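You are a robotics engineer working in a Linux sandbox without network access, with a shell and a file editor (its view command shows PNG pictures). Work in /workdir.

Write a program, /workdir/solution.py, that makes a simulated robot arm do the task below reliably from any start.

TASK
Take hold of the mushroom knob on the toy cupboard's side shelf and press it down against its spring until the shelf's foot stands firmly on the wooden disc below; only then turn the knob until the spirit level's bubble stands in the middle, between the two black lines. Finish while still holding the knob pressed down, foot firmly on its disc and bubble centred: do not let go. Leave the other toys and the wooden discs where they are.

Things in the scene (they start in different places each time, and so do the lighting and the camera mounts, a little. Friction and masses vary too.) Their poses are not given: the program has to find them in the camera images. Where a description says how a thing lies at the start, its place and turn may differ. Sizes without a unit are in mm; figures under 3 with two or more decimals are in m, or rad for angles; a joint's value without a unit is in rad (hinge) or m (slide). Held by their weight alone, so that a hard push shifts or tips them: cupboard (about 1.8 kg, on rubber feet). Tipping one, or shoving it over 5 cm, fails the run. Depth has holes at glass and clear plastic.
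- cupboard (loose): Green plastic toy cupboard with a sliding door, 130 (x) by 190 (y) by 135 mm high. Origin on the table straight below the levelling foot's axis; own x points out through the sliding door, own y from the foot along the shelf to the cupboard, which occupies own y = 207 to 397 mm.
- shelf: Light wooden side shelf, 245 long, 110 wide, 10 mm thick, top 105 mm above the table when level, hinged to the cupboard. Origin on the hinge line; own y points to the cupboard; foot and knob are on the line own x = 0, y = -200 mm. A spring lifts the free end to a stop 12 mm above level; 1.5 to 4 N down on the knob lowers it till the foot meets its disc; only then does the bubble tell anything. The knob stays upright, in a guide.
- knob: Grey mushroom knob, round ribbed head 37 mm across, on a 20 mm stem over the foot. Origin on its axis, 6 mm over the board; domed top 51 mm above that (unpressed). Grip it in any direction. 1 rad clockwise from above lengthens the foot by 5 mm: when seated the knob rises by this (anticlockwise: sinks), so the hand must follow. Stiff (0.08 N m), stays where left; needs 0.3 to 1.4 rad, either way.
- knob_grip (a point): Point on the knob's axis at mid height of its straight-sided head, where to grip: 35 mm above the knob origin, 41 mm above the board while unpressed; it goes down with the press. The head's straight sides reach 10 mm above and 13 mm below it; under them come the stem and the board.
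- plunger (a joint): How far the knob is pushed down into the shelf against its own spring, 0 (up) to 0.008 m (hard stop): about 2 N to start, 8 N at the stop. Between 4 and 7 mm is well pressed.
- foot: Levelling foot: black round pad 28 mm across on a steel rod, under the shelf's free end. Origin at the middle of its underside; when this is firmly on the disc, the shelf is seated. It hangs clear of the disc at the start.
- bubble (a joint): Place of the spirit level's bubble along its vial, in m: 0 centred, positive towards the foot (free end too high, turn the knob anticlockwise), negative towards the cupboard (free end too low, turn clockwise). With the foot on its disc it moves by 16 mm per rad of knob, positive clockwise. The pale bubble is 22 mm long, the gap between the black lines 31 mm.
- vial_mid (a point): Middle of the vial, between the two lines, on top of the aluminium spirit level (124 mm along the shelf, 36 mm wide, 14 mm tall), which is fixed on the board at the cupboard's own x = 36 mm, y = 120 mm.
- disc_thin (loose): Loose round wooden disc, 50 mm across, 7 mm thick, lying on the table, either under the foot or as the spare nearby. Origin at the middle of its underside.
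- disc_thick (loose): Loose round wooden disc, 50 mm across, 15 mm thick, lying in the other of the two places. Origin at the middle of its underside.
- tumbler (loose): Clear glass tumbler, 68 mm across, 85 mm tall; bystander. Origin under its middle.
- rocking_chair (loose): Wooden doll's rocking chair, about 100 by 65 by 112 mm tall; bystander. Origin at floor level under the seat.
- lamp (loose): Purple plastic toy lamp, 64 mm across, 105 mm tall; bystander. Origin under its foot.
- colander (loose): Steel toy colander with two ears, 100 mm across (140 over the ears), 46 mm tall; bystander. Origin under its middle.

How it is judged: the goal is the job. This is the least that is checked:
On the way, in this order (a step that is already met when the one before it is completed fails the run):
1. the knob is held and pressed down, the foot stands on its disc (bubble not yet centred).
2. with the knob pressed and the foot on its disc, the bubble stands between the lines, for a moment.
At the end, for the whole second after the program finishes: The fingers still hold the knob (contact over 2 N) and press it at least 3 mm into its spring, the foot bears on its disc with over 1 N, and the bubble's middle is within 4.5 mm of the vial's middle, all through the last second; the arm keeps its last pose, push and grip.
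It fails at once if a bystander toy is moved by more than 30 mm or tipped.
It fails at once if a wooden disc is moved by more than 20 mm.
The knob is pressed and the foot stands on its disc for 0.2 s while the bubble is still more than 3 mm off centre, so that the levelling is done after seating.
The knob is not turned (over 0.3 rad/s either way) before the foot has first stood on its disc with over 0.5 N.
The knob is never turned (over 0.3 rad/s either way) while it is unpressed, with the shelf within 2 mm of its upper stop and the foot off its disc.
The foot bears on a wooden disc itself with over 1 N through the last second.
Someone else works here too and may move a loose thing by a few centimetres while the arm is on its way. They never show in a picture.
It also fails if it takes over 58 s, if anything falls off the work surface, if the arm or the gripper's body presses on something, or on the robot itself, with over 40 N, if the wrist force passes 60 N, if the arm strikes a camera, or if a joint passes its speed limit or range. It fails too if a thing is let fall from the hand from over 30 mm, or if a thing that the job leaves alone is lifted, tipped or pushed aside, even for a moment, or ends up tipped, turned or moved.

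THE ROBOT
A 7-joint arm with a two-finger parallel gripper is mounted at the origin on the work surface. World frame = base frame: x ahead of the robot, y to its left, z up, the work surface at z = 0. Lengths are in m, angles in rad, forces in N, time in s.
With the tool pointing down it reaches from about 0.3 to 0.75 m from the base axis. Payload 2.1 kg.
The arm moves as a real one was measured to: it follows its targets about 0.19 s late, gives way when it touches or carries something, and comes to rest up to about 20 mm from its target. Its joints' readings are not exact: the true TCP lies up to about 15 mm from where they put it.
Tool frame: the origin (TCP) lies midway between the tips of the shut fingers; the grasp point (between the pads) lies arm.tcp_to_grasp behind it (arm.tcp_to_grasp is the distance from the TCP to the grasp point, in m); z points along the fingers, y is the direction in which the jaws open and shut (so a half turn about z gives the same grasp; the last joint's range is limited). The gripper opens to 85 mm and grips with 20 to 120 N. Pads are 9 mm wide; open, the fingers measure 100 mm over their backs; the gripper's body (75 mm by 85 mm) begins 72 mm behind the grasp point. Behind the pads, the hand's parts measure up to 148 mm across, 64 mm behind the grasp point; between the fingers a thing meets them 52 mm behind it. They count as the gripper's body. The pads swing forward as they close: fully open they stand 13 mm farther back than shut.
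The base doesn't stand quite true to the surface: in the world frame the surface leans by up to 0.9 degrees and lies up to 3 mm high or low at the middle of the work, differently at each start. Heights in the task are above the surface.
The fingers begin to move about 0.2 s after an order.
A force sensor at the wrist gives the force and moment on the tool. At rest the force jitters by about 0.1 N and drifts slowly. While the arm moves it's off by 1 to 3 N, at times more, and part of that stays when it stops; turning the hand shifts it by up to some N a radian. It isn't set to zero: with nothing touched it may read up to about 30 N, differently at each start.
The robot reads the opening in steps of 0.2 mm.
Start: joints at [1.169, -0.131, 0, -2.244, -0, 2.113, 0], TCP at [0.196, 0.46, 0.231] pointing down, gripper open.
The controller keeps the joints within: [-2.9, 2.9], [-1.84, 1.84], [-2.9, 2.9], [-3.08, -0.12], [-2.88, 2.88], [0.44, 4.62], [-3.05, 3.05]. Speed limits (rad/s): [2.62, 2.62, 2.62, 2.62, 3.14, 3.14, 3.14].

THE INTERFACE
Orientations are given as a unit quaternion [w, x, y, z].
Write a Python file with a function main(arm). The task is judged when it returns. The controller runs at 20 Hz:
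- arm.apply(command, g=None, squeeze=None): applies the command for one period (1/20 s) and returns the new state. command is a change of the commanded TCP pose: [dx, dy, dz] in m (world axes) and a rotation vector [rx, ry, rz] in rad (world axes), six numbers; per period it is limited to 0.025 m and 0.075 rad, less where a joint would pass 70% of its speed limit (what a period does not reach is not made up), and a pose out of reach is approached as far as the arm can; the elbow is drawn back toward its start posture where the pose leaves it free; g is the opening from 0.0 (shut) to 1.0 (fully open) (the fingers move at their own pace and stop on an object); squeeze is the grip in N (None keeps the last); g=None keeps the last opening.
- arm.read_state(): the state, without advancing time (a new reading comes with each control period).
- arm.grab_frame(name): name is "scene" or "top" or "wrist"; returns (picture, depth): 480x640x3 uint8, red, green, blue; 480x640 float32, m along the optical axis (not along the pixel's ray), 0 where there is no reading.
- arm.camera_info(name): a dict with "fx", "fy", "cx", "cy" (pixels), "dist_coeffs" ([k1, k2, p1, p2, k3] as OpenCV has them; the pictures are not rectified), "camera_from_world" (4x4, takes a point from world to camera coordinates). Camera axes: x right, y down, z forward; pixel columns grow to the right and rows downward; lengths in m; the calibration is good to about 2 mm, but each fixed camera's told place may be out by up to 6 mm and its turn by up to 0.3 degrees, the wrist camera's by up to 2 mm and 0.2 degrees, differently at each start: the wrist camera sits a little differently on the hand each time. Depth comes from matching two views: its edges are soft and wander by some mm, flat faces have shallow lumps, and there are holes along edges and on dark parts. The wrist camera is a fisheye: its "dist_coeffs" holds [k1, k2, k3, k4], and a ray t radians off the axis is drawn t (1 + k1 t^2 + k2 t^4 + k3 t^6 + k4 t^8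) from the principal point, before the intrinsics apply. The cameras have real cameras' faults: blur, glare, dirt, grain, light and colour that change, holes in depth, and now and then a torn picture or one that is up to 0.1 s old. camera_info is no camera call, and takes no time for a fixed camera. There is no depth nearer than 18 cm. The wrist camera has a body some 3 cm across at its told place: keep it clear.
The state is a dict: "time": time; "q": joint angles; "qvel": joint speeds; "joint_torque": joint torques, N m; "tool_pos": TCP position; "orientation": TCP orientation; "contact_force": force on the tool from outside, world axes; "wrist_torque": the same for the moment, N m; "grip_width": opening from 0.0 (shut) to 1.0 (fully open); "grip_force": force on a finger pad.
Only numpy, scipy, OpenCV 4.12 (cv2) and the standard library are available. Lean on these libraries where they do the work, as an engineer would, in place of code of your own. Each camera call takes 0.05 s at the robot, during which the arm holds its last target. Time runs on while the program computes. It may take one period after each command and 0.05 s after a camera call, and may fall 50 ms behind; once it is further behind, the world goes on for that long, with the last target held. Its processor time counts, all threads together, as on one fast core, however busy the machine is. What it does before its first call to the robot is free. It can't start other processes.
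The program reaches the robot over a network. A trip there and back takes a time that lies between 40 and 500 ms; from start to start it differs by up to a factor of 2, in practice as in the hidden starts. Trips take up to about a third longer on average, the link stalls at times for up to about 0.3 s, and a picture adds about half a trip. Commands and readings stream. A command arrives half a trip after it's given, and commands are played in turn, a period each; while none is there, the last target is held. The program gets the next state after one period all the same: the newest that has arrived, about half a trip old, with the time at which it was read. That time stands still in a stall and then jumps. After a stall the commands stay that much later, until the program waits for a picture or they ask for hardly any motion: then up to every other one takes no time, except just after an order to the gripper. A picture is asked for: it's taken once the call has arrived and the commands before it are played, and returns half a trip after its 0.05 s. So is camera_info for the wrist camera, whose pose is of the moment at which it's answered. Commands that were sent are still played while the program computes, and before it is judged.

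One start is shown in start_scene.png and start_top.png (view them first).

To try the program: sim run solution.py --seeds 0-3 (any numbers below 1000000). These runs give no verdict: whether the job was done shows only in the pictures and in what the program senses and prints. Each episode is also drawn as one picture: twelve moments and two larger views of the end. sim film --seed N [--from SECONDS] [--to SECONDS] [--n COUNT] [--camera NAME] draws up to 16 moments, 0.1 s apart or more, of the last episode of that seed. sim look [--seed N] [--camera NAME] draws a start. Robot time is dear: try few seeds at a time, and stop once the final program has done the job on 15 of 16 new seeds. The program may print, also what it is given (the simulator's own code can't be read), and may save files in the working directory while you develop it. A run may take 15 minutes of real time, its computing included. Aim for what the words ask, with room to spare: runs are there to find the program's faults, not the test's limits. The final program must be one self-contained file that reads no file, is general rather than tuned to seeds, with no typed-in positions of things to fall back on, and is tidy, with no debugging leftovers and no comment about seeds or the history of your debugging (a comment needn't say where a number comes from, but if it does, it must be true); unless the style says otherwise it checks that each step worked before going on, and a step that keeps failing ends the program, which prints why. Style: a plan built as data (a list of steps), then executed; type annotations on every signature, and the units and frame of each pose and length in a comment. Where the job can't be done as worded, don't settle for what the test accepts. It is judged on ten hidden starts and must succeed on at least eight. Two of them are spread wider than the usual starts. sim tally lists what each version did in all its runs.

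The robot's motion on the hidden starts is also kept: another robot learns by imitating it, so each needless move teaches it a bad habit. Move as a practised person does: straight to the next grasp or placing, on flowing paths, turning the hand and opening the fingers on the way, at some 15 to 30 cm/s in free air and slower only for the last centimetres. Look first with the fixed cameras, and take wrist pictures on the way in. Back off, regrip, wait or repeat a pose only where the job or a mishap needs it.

View /workdir/start_scene.png

View /workdir/start_top.png

```bash
cd /workdir; ls -la; sim --help; sim run --help; sim look --help; sim film --help; nproc; python3 -V
```

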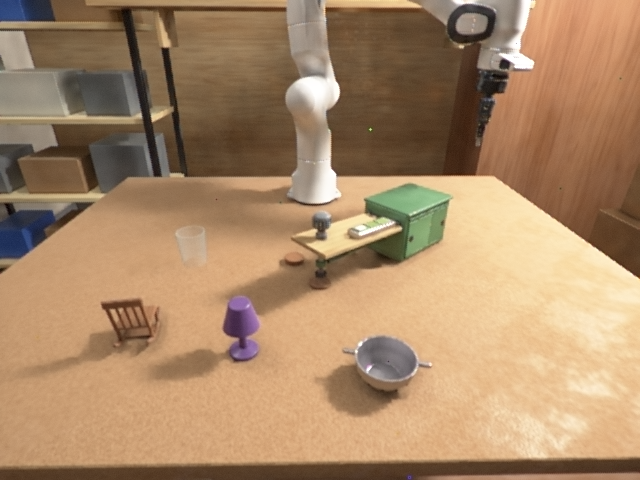

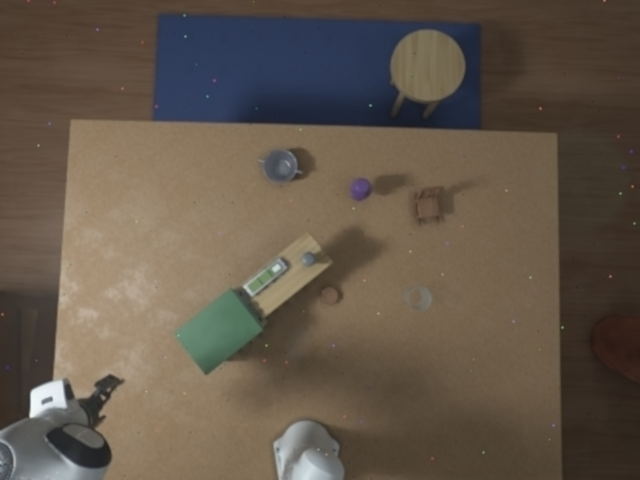

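```text
total 680
drwxr-xr-x  3 agent agent   4096 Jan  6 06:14 .
drwxr-xr-x 23 root  root    4096 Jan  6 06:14 ..
drwxr-xr-x  2 agent agent   4096 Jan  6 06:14 pics
-rw-r--r--  1 agent agent 392230 Jan  1  1970 start_scene.png
-rw-r--r--  1 agent agent 288571 Jan  1  1970 start_top.png
usage: sim [-h] {run,look,film,tally} ...

positional arguments:
  {run,look,film,tally}

options:
  -h, --help            show this help message and exit
usage: sim run [-h] [--seeds SEEDS] [--film] program

positional arguments:
  program

options:
  -h, --help     show this help message and exit
  --seeds SEEDS
  --film
usage: sim look [-h] [--seed SEED] [--camera CAMERA]

options:
  -h, --help       show this help message and exit
  --seed SEED
  --camera CAMERA
usage: sim film [-h] [--seed SEED] [--from START] [--to STOP] [--n N]
                [--camera CAMERA]

options:
  -h, --help       show this help message and exit
  --seed SEED
  --from START
  --to STOP
  --n N
  --camera CAMERA
4
Python 3.13.15
```

```bash
cd /workdir; mkdir -p data; cat > cap.py <<'E'
import numpy as np, pickle, time, os
def main(arm):
    d={}
    print(arm.read_state(), arm.tcp_to_grasp, [a for a in dir(arm) if not a.startswith('_')])
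    d['state']=arm.read_state()
    for n in ['top','scene','wrist']:
        d[n]=arm.grab_frame(n); d[n+'_info']=arm.camera_info(n)
        print(n,d[n+'_info'],arm.read_state()['time'])
    k=len(os.listdir('data'))
    pickle.dump(d,open(f'data/s{k}.pkl','wb'))
E
sim run cap.py --seeds 0-7 > cap.log; head -60 cap.log; ls data pics
```

```text
seed 0: ran (2.03 s)
  peaks (forces smoothed over 0.04 s; joint_speed as a share of its limit): {'wrist_N': 0.03, 'joint_speed': 0.0}
  printed:
    {'time': 0.0, 'q': array([ 1.16899672e+00, -1.24861908e-01,  6.03972321e-06, -2.24353116e+00,
           -3.58423601e-07,  2.11271094e+00,  6.39364927e-06]), 'qvel': array([-0.00349453, -0.00157148, -0.00276494, -0.00047722,  0.00162805,
            0.00520855,  0.00028238]), 'joint_torque': array([-1.46177713e-01, -2.76899474e+01, -1.99475667e-01,  2.35376165e+01,
            6.71763261e-01,  2.50479629e+00,  9.03303739e-03]), 'tool_pos': array([0.19533625, 0.45971269, 0.22827897]), 'orientation': array([ 0.00164429,  0.83398534,  0.55177855, -0.00248427]), 'contact_force': array([  7.41805844,  14.41805203, -24.16047755]), 'wrist_torque': array([ 0.35177789, -0.45153868, -0.16397599]), 'grip_force': 0.0, 'grip_width': 0.9988992974238876} 0.0187 ['MotionError', 'apply', 'camera_info', 'grab_frame', 'read_state', 'tcp_to_grasp']
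    top {'fx': 422.91999999999996, 'fy': 422.91999999999996, 'cx': 319.5, 'cy': 239.5, 'dist_coeffs': array([-0.05,  0.06,  0.  ,  0.  ,  0.  ]), 'camera_from_world': array([[-0.00735411, -0.99995383, -0.00618515, -0.03473776],
           [-0.99730345,  0.00778599, -0.07297407,  0.59892715],
           [ 0.07301886,  0.00563182, -0.99731466,  1.21485801],
           [ 0.        ,  0.        ,  0.        ,  1.        ]])} 0.15
    scene {'fx': 380.72, 'fy': 380.34, 'cx': 312.84, 'cy': 238.35, 'dist_coeffs': array([0., 0., 0., 0., 0.]), 'camera_from_world': array([[ 0.00837983,  0.99985433,  0.01486936,  0.01921619],
           [ 0.5283762 ,  0.00819714, -0.84897079, -0.21146448],
           [-0.84896901,  0.01497085, -0.52823054,  1.33812183],
           [ 0.        ,  0.        ,  0.        ,  1.        ]])} 0.3833
    wrist {'fx': 246.68800000000002, 'fy': 246.68000000000004, 'cx': 319.104, 'cy': 249.38000000000002, 'dist_coeffs': array([-2.257e-02,  2.700e-03, -1.720e-03, -2.000e-05]), 'camera_from_world': array([[-9.20572061e-01,  3.90572140e-01,  6.95787581e-04,
             9.35298161e-03],
           [ 3.79254311e-01,  8.93467531e-01,  2.40586657e-01,
            -5.15280889e-01],
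           [ 9.33447817e-02,  2.21741235e-01, -9.70627414e-01,
             2.84268848e-01],
           [ 0.00000000e+00,  0.00000000e+00,  0.00000000e+00,
             1.00000000e+00]])} 0.6833
seed 1: ran (2.02 s)
  peaks (forces smoothed over 0.04 s; joint_speed as a share of its limit): {'wrist_N': 0.05, 'joint_speed': 0.0}
  printed:
    {'time': 0.0, 'q': array([ 1.16900070e+00, -1.24819270e-01,  6.72560965e-07, -2.24353111e+00,
            1.53404830e-07,  2.11272573e+00, -1.65644024e-06]), 'qvel': array([-0.00285046, -0.00045651,  0.00345442,  0.00263433,  0.0019624 ,
            0.0026887 ,  0.00162267]), 'joint_torque': array([-3.50195688e-01, -2.72901779e+01, -4.10320080e-01,  2.37121896e+01,
            7.21169507e-01,  2.55487499e+00,  7.68883907e-03]), 'tool_pos': array([0.19533669, 0.45971247, 0.22825896]), 'orientation': array([ 0.00165149,  0.83398353,  0.55178121, -0.00249618]), 'contact_force': array([  2.1914409 , -13.63068426,  -6.22701748]), 'wrist_torque': array([-0.14947915,  0.04461582, -0.1718838 ]), 'grip_force': 0.0, 'grip_width': 0.9988992974238876} 0.0187 ['MotionError', 'apply', 'camera_info', 'grab_frame', 'read_state', 'tcp_to_grasp']
    top {'fx': 422.91999999999996, 'fy': 422.91999999999996, 'cx': 319.5, 'cy': 239.5, 'dist_coeffs': array([-0.05,  0.06,  0.  ,  0.  ,  0.  ]), 'camera_from_world': array([[-2.01582595e-02, -9.99795972e-01, -1.28793771e-03,
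            -1.22883480e-02],
           [-9.97292615e-01,  2.01988704e-02, -7.07067532e-02,
             5.95580664e-01],
           [ 7.07183419e-02, -1.40874319e-04, -9.97496314e-01,
             1.23549223e+00],
           [ 0.00000000e+00,  0.00000000e+00,  0.00000000e+00,
             1.00000000e+00]])} 0.1417
    scene {'fx': 380.72, 'fy': 380.34, 'cx': 312.84, 'cy': 238.35, 'dist_coeffs': array([0., 0., 0., 0., 0.]), 'camera_from_world': array([[ 0.05337586,  0.99854927,  0.0070977 , -0.01639131],
           [ 0.4851911 , -0.0197214 , -0.87418572, -0.19290424],
           [-0.87277753,  0.05010415, -0.48553986,  1.33110201],
           [ 0.        ,  0.        ,  0.        ,  1.        ]])} 0.3583
    wrist {'fx': 246.68800000000002, 'fy': 246.68000000000004, 'cx': 319.104, 'cy': 249.38000000000002, 'dist_coeffs': array([-2.257e-02,  2.700e-03, -1.720e-03, -2.000e-05]), 'camera_from_world': array([[-9.20572253e-01,  3.90571688e-01,  6.95379910e-04,
             9.35370091e-03],
           [ 3.79256632e-01,  8.93474528e-01,  2.40557009e-01,
            -5.15272696e-01],
           [ 9.33334529e-02,  2.21713836e-01, -9.70634762e-01,
             2.84269064e-01],
           [ 0.00000000e+00,  0.00000000e+00,  0.00000000e+00,
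             1.00000000e+00]])} 0.6583
seed 2: ran (1.93 s)
  peaks (forces smoothed over 0.04 s; joint_speed as a share of its limit): {'wrist_N': 0.04, 'joint_speed': 0.0}
  printed:
    {'time': 0.0, 'q': array([ 1.16900585e+00, -1.24866864e-01,  1.58009081e-06, -2.24353196e+00,
           -3.45858481e-06,  2.11272223e+00,  9.20767180e-07]), 'qvel': array([ 0.00217026,  0.00099821,  0.00170175, -0.00311172,  0.00143148,
            0.00093961,  0.00055164]), 'joint_torque': array([ -0.09528308, -27.76420644,  -0.1957567 ,  23.51079351,
             0.68615355,   2.50160806,  -0.04894101]), 'tool_pos': array([0.19533602, 0.45971664, 0.22828205]), 'orientation': array([ 0.00164091,  0.83398211,  0.55178348, -0.00247726]), 'contact_force': array([ -0.55319374,  -5.28825004, -20.70340649]), 'wrist_torque': array([ 0.19926205,  0.27986175, -0.07853191]), 'grip_force': 0.0, 'grip_width': 0.9988992974238876} 0.0187 ['MotionError', 'apply', 'camera_info', 'grab_frame', 'read_state', 'tcp_to_grasp']
    top {'fx': 422.91999999999996, 'fy': 422.91999999999996, 'cx': 319.5, 'cy': 239.5, 'dist_coeffs': array([-0.05,  0.06,  0.  ,  0.  ,  0.  ]), 'camera_from_world': array([[ 0.01454084, -0.99977434,  0.01548668, -0.0485797 ],
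           [-0.99658747, -0.01574961, -0.081027  ,  0.60010043],
           [ 0.08125262, -0.01425563, -0.99659159,  1.23301306],
data:
s0.pkl
s1.pkl
s2.pkl
s3.pkl
s4.pkl
s5.pkl
s6.pkl
s7.pkl

pics:
```

```bash
cd /workdir; cat > view.py <<'E'
import pickle,cv2,numpy as np
ims=[]
for k in range(8):
    d=pickle.load(open(f'data/s{k}.pkl','rb'))
    ims.append(np.hstack([d[n][0][...,::-1] for n in ['top','scene','wrist']]))
cv2.imwrite('a.png',np.vstack(ims[:4]));cv2.imwrite('b.png',np.vstack(ims[4:]))
ims=[]
for k in range(2):
    d=pickle.load(open(f'data/s{k}.pkl','rb'))
    r=[]
    for n,(lo,hi) in zip(['top','scene','wrist'],[(1.05,1.35),(.5,1.5),(.15,.6)]):
        D=d[n][1]; c=cv2.applyColorMap(np.clip((D-lo)/(hi-lo)*255,0,255).astype('u1'),cv2.COLORMAP_TURBO); c[D==0]=0; r.append(c)
    ims.append(np.hstack(r))
cv2.imwrite('c.png',np.vstack(ims))
E
python3 view.py; grep -E '\]\)\} [0-9.]+$' cap.log | awk '{print $NF}' | xargs
```

View /workdir/a.png

View /workdir/b.png

View /workdir/c.png

```text
0.15 0.3833 0.6833 0.1417 0.3583 0.6583 0.1417 0.3167 0.5917 0.1833 0.4417 0.8417 0.15 0.35 0.6417 0.1917 0.4417 0.8667 0.1333 0.3 0.5583 0.1583 0.35 0.6917
```

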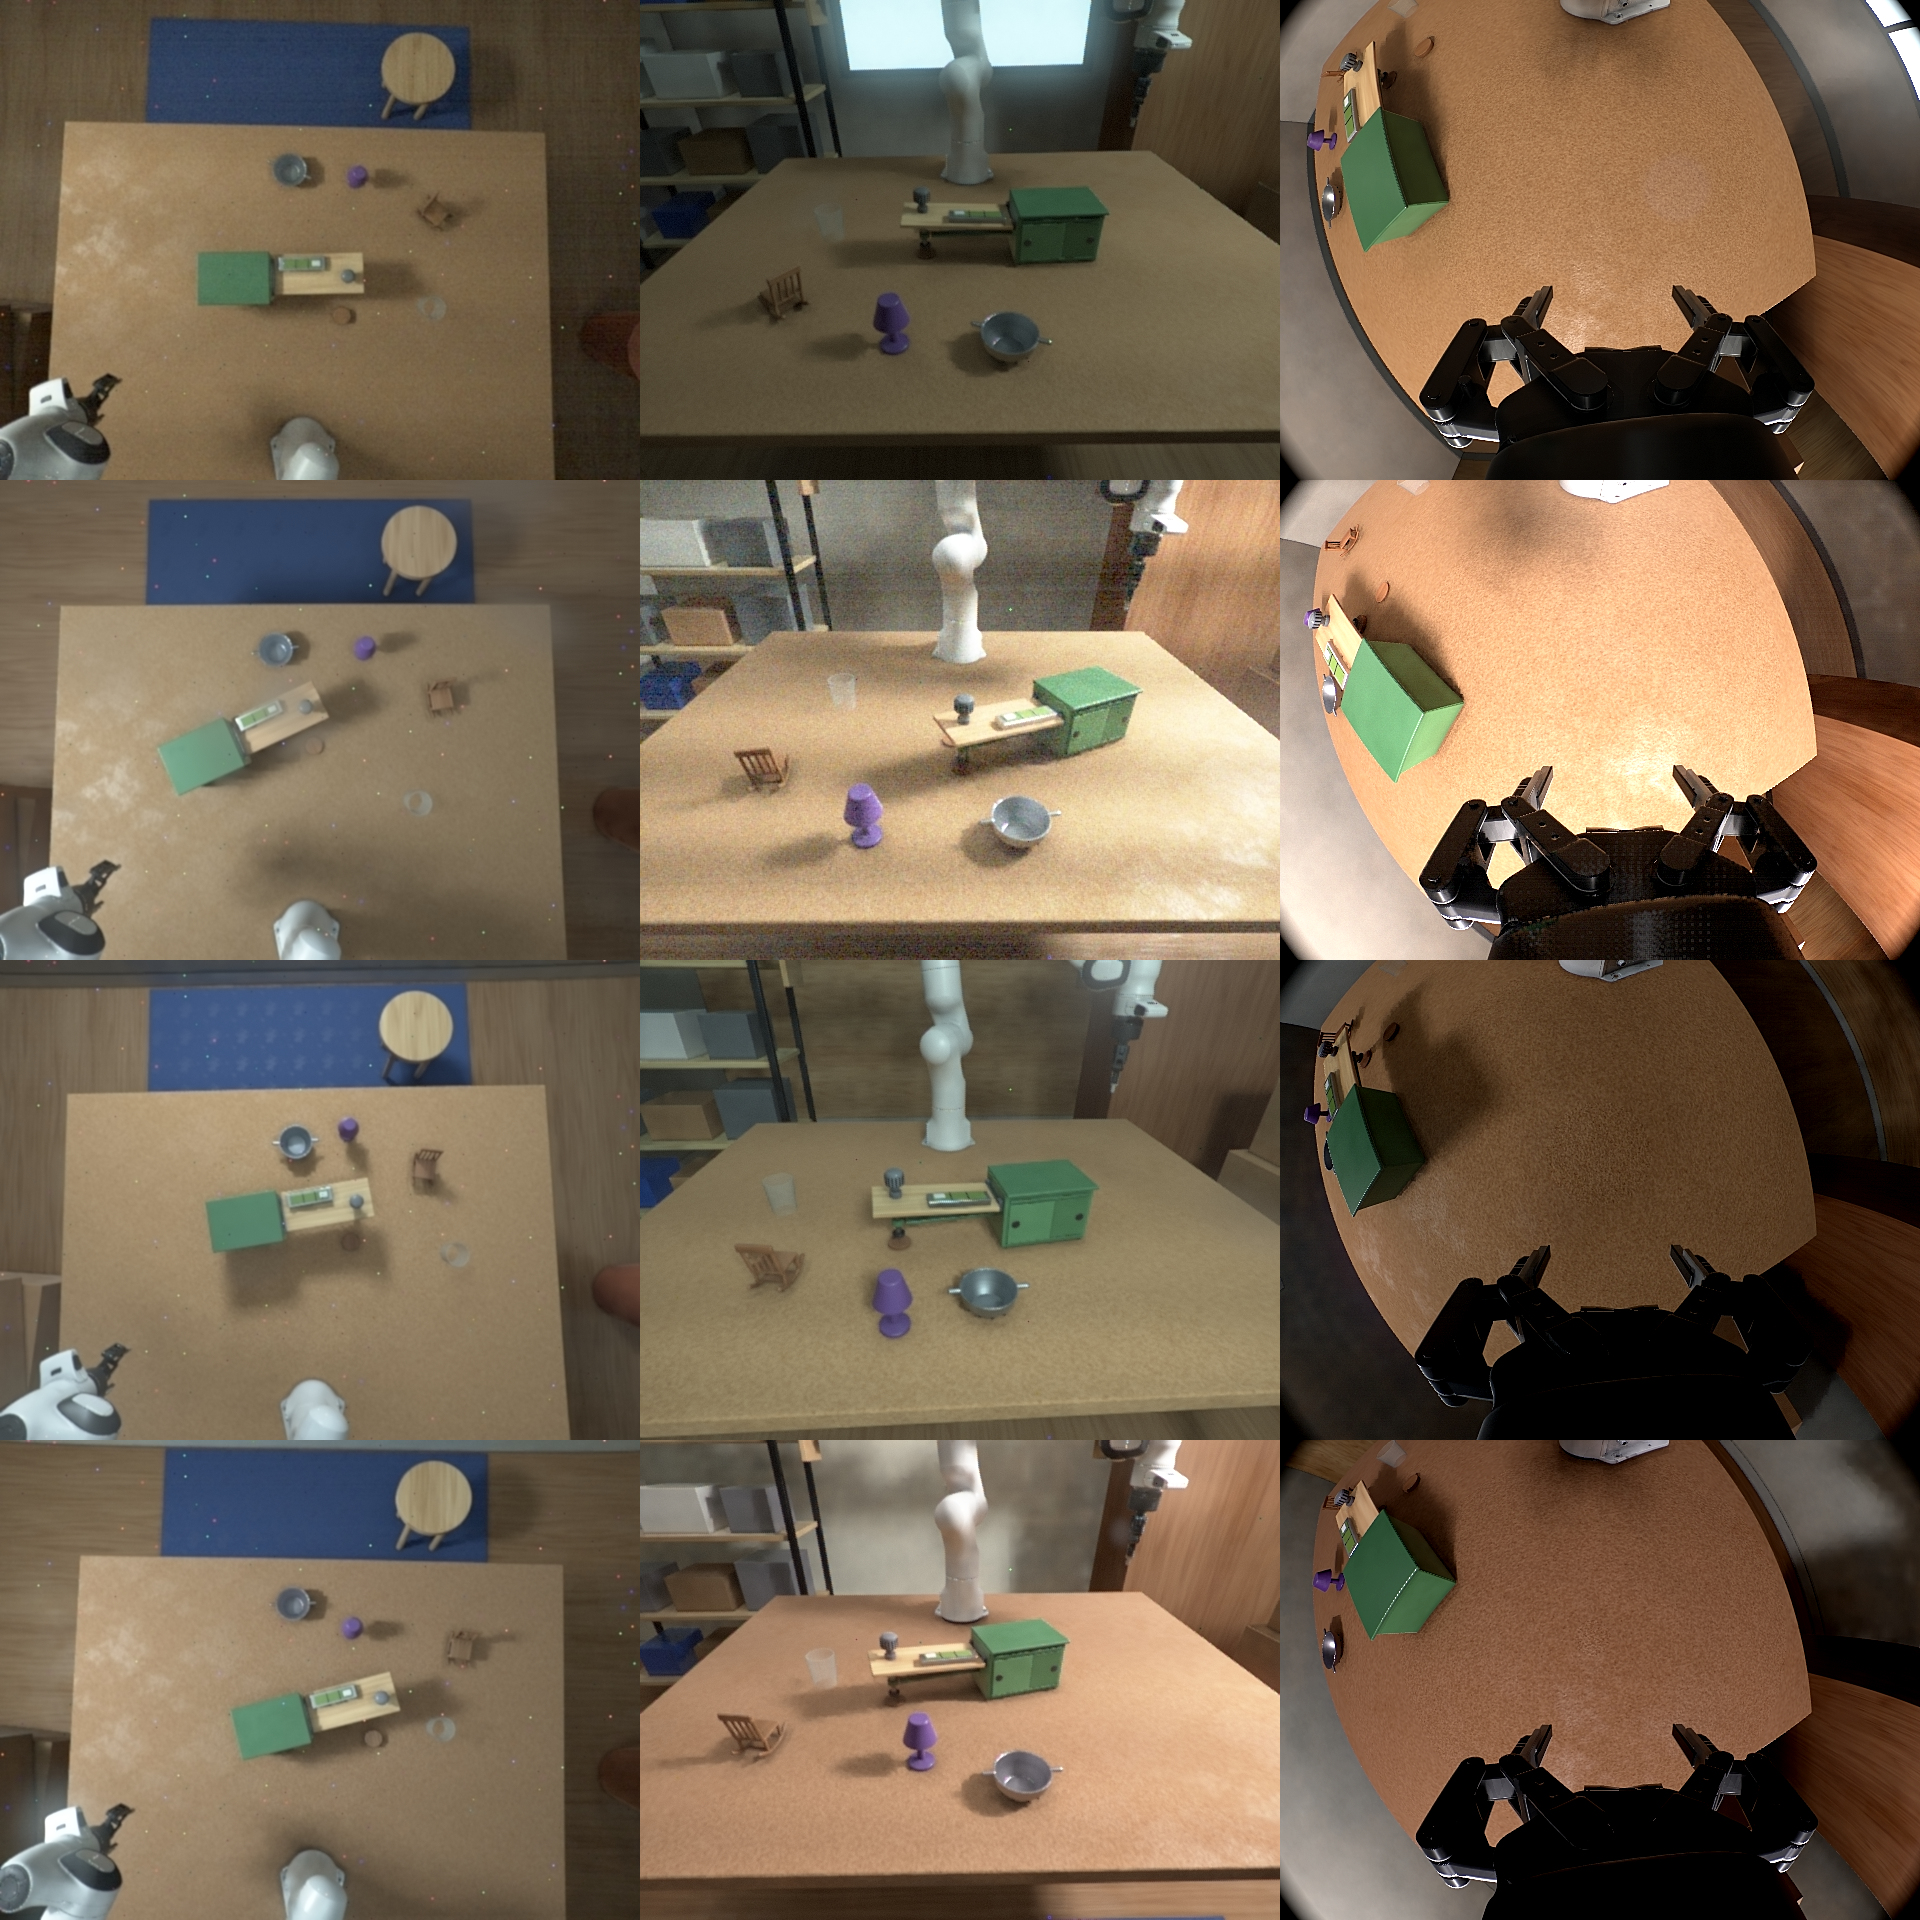

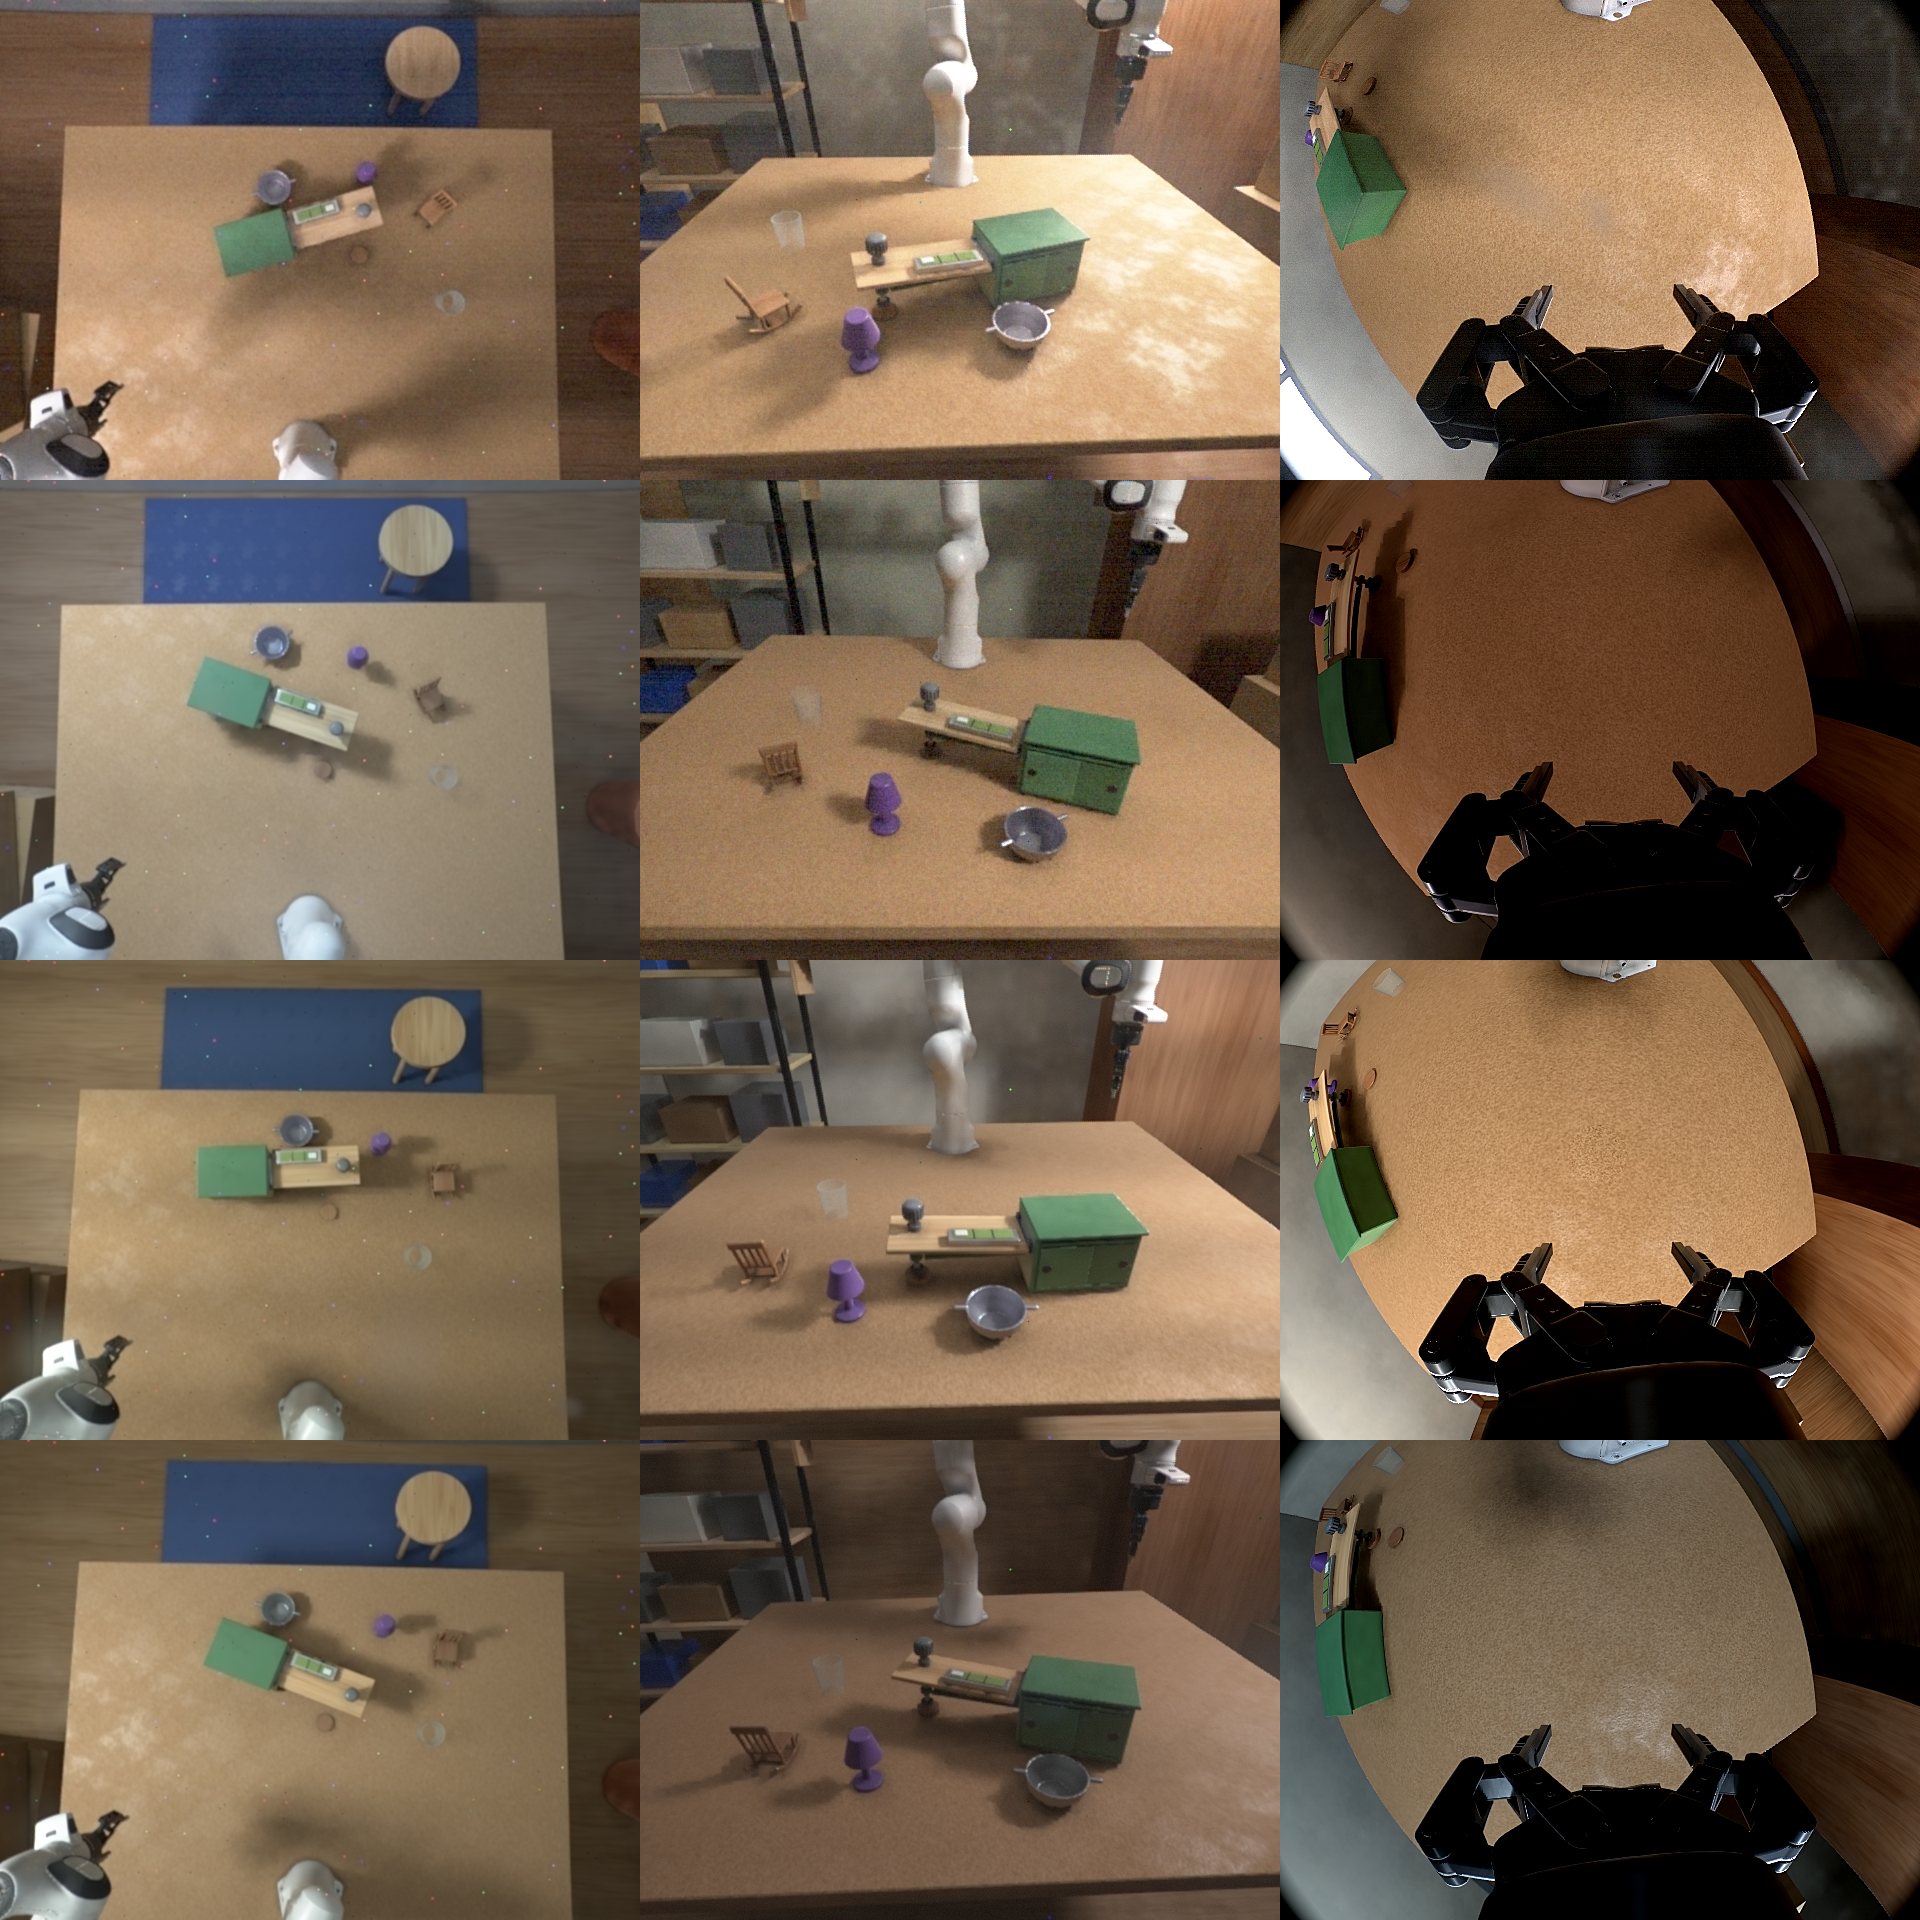

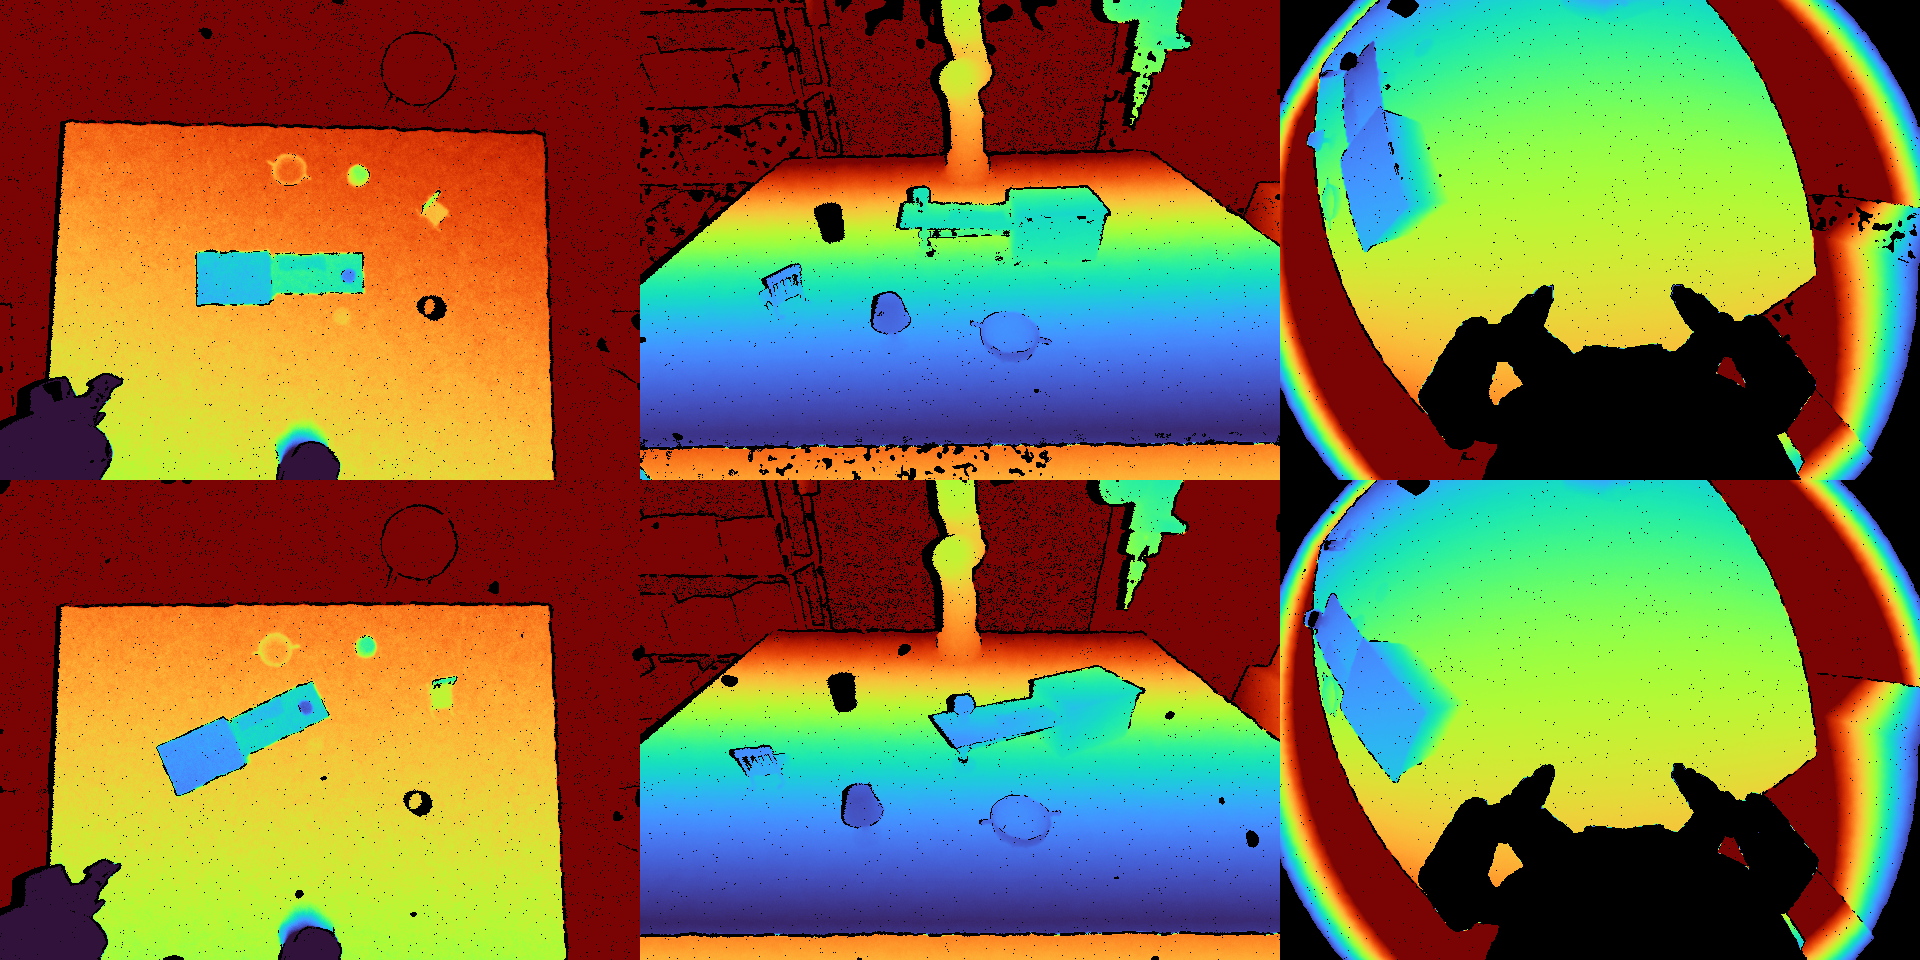

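```bash
cd /workdir; cat > geo.py <<'E'
import numpy as np, cv2
from scipy.spatial.transform import Rotation as Rot
from scipy import ndimage
def rays(info,fish):
    K=np.array([[info['fx'],0,info['cx']],[0,info['fy'],info['cy']],[0,0,1]])
    u,v=np.meshgrid(np.arange(640.),np.arange(480.)); p=np.stack([u,v],-1).reshape(-1,1,2)
    n=(cv2.fisheye.undistortPoints if fish else cv2.undistortPoints)(p,K,np.asarray(info['dist_coeffs'],float)).reshape(480,640,2)
    return np.dstack([n,np.ones((480,640))])
def cloud(D,info,fish=False):
    T=np.linalg.inv(info['camera_from_world'])
    return (rays(info,fish)*D[...,None])@T[:3,:3].T+T[:3,3]
def plane(P):
    P=P[np.abs(P[:,2])<0.03]; A=np.c_[P[:,:2],np.ones(len(P))]; k=np.ones(len(P),bool)
    for tol in (.01,.005,.004):
        c=np.linalg.lstsq(A[k],P[k,2],rcond=None)[0]; k=np.abs(A@c-P[:,2])<tol
    return c
def locate(img,D,info):
    P=cloud(D,info); ok=D>0
    c=plane(P[::4,::4][ok[::4,::4]]); h=P[...,2]-P[...,:2]@c[:2]-c[2]
    m=ok&(h>.125)&(h<.148)&(img[...,1]>1.1*img[...,0])
    lab,n=ndimage.label(m); k=np.argmax(np.bincount(lab.ravel())[1:])+1
    top=P[lab==k]; cc=top.mean(0)
    r=np.linalg.norm(P[...,:2]-cc[:2],axis=-1)
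    m=ok&(h>.15)&(h<.19)&(np.abs(r-.302)<.035)
    kn=np.median(P[m],0)
    return P,h,c,cc,kn,m,lab==k
E
cat > t.py <<'E'
from geo import *
import pickle
np.set_printoptions(precision=4,suppress=True)
for k in range(8):
    d=pickle.load(open(f'data/s{k}.pkl','rb'))
    P,h,c,cc,kn,m,mc=locate(*d['top'],d['top_info'])
    v=cc-kn
    print(c,cc,kn,m.sum(),np.percentile(h[m],[50,90]),np.median(h[mc]),np.hypot(*v[:2]),np.degrees(np.arctan2(v[1],v[0]))-90, cv2.minAreaRect(P[mc][:,:2].astype('f4'))[1])
    s=d['state'];T=np.eye(4);T[:3,:3]=Rot.from_quat(s['orientation'],scalar_first=True).as_matrix();T[:3,3]=s['tool_pos']
    if k<2: print(np.linalg.inv(T)@np.linalg.inv(d['wrist_info']['camera_from_world']), np.linalg.inv(d['scene_info']['camera_from_world'])[:3,3])
E
python3 t.py; python3 -c "import matplotlib; print('mpl')"
```

```text
[0.0054 0.0109 0.0009] [0.4848 0.1902 0.1401] [ 0.4968 -0.1131  0.1731] 144 [0.1708 0.1759] 0.13455277113271263 0.30360858516450145 2.2561814819338935 (0.1370607614517212, 0.19676069915294647)
[[-0.0005  0.9692  0.2464 -0.0688]
 [-1.     -0.0003 -0.0008  0.0094]
 [-0.0007 -0.2464  0.9692 -0.1712]
 [ 0.      0.      0.      1.    ]] [ 1.2654 -0.0323  0.5115]
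[-0.0009  0.0097  0.0065] [0.4969 0.273  0.1439] [ 0.6202 -0.0034  0.1754] 136 [0.1695 0.1745] 0.13536387203845984 0.3025835100660808 24.039589250028953 (0.1384987235069275, 0.19905078411102295)
[[-0.0006  0.9692  0.2464 -0.0688]
 [-1.     -0.0004 -0.0008  0.0094]
 [-0.0007 -0.2464  0.9692 -0.1712]
 [ 0.      0.      0.      1.    ]] [ 1.2476 -0.0375  0.527 ]
[-0.0143  0.0043  0.0035] [0.5336 0.1801 0.1315] [ 0.5778 -0.1196  0.1641] 133 [0.1694 0.1761] 0.13493482420180236 0.3029554701519309 8.397190031065819 (0.1361190527677536, 0.19715607166290283)
[ 0.0137  0.0009 -0.0069] [0.4415 0.1153 0.1341] [ 0.5214 -0.1785  0.1695] 139 [0.1694 0.1739] 0.1349997433047032 0.3044799988912696 15.205572733211099 (0.1389748752117157, 0.19613511860370636)
[-0.0103 -0.0019  0.0092] [0.5844 0.1336 0.1376] [ 0.6703 -0.1566  0.1734] 130 [0.1709 0.1753] 0.13479667454818167 0.3026288607024657 16.48800240675176 (0.1365620195865631, 0.19301092624664307)
[-0.0004  0.0135 -0.0047] [0.6553 0.2066 0.1328] [ 0.5528 -0.081   0.1643] 137 [0.1702 0.1752] 0.13499635888024925 0.3053581112140839 -19.61418334024117 (0.20052236318588257, 0.13910473883152008)
[-0.0109 -0.0028  0.0026] [0.6686 0.2219 0.1297] [ 0.682  -0.0791  0.1662] 146 [0.1708 0.1763] 0.13501114633171274 0.3012663501200619 2.5501789831526764 (0.13836917281150818, 0.19726647436618805)
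[ 0.0101  0.0111 -0.0061] [0.6468 0.1835 0.138 ] [ 0.543  -0.1038  0.1706] 158 [0.1724 0.1772] 0.13559759212872605 0.30552831350073295 -19.845905291769284 (0.19852454960346222, 0.13915599882602692)
Traceback (most recent call last):
  File "<string>", line 1, in <module>
    import matplotlib; print('mpl')
    ^^^^^^^^^^^^^^^^^
ModuleNotFoundError: No module named 'matplotlib'
```

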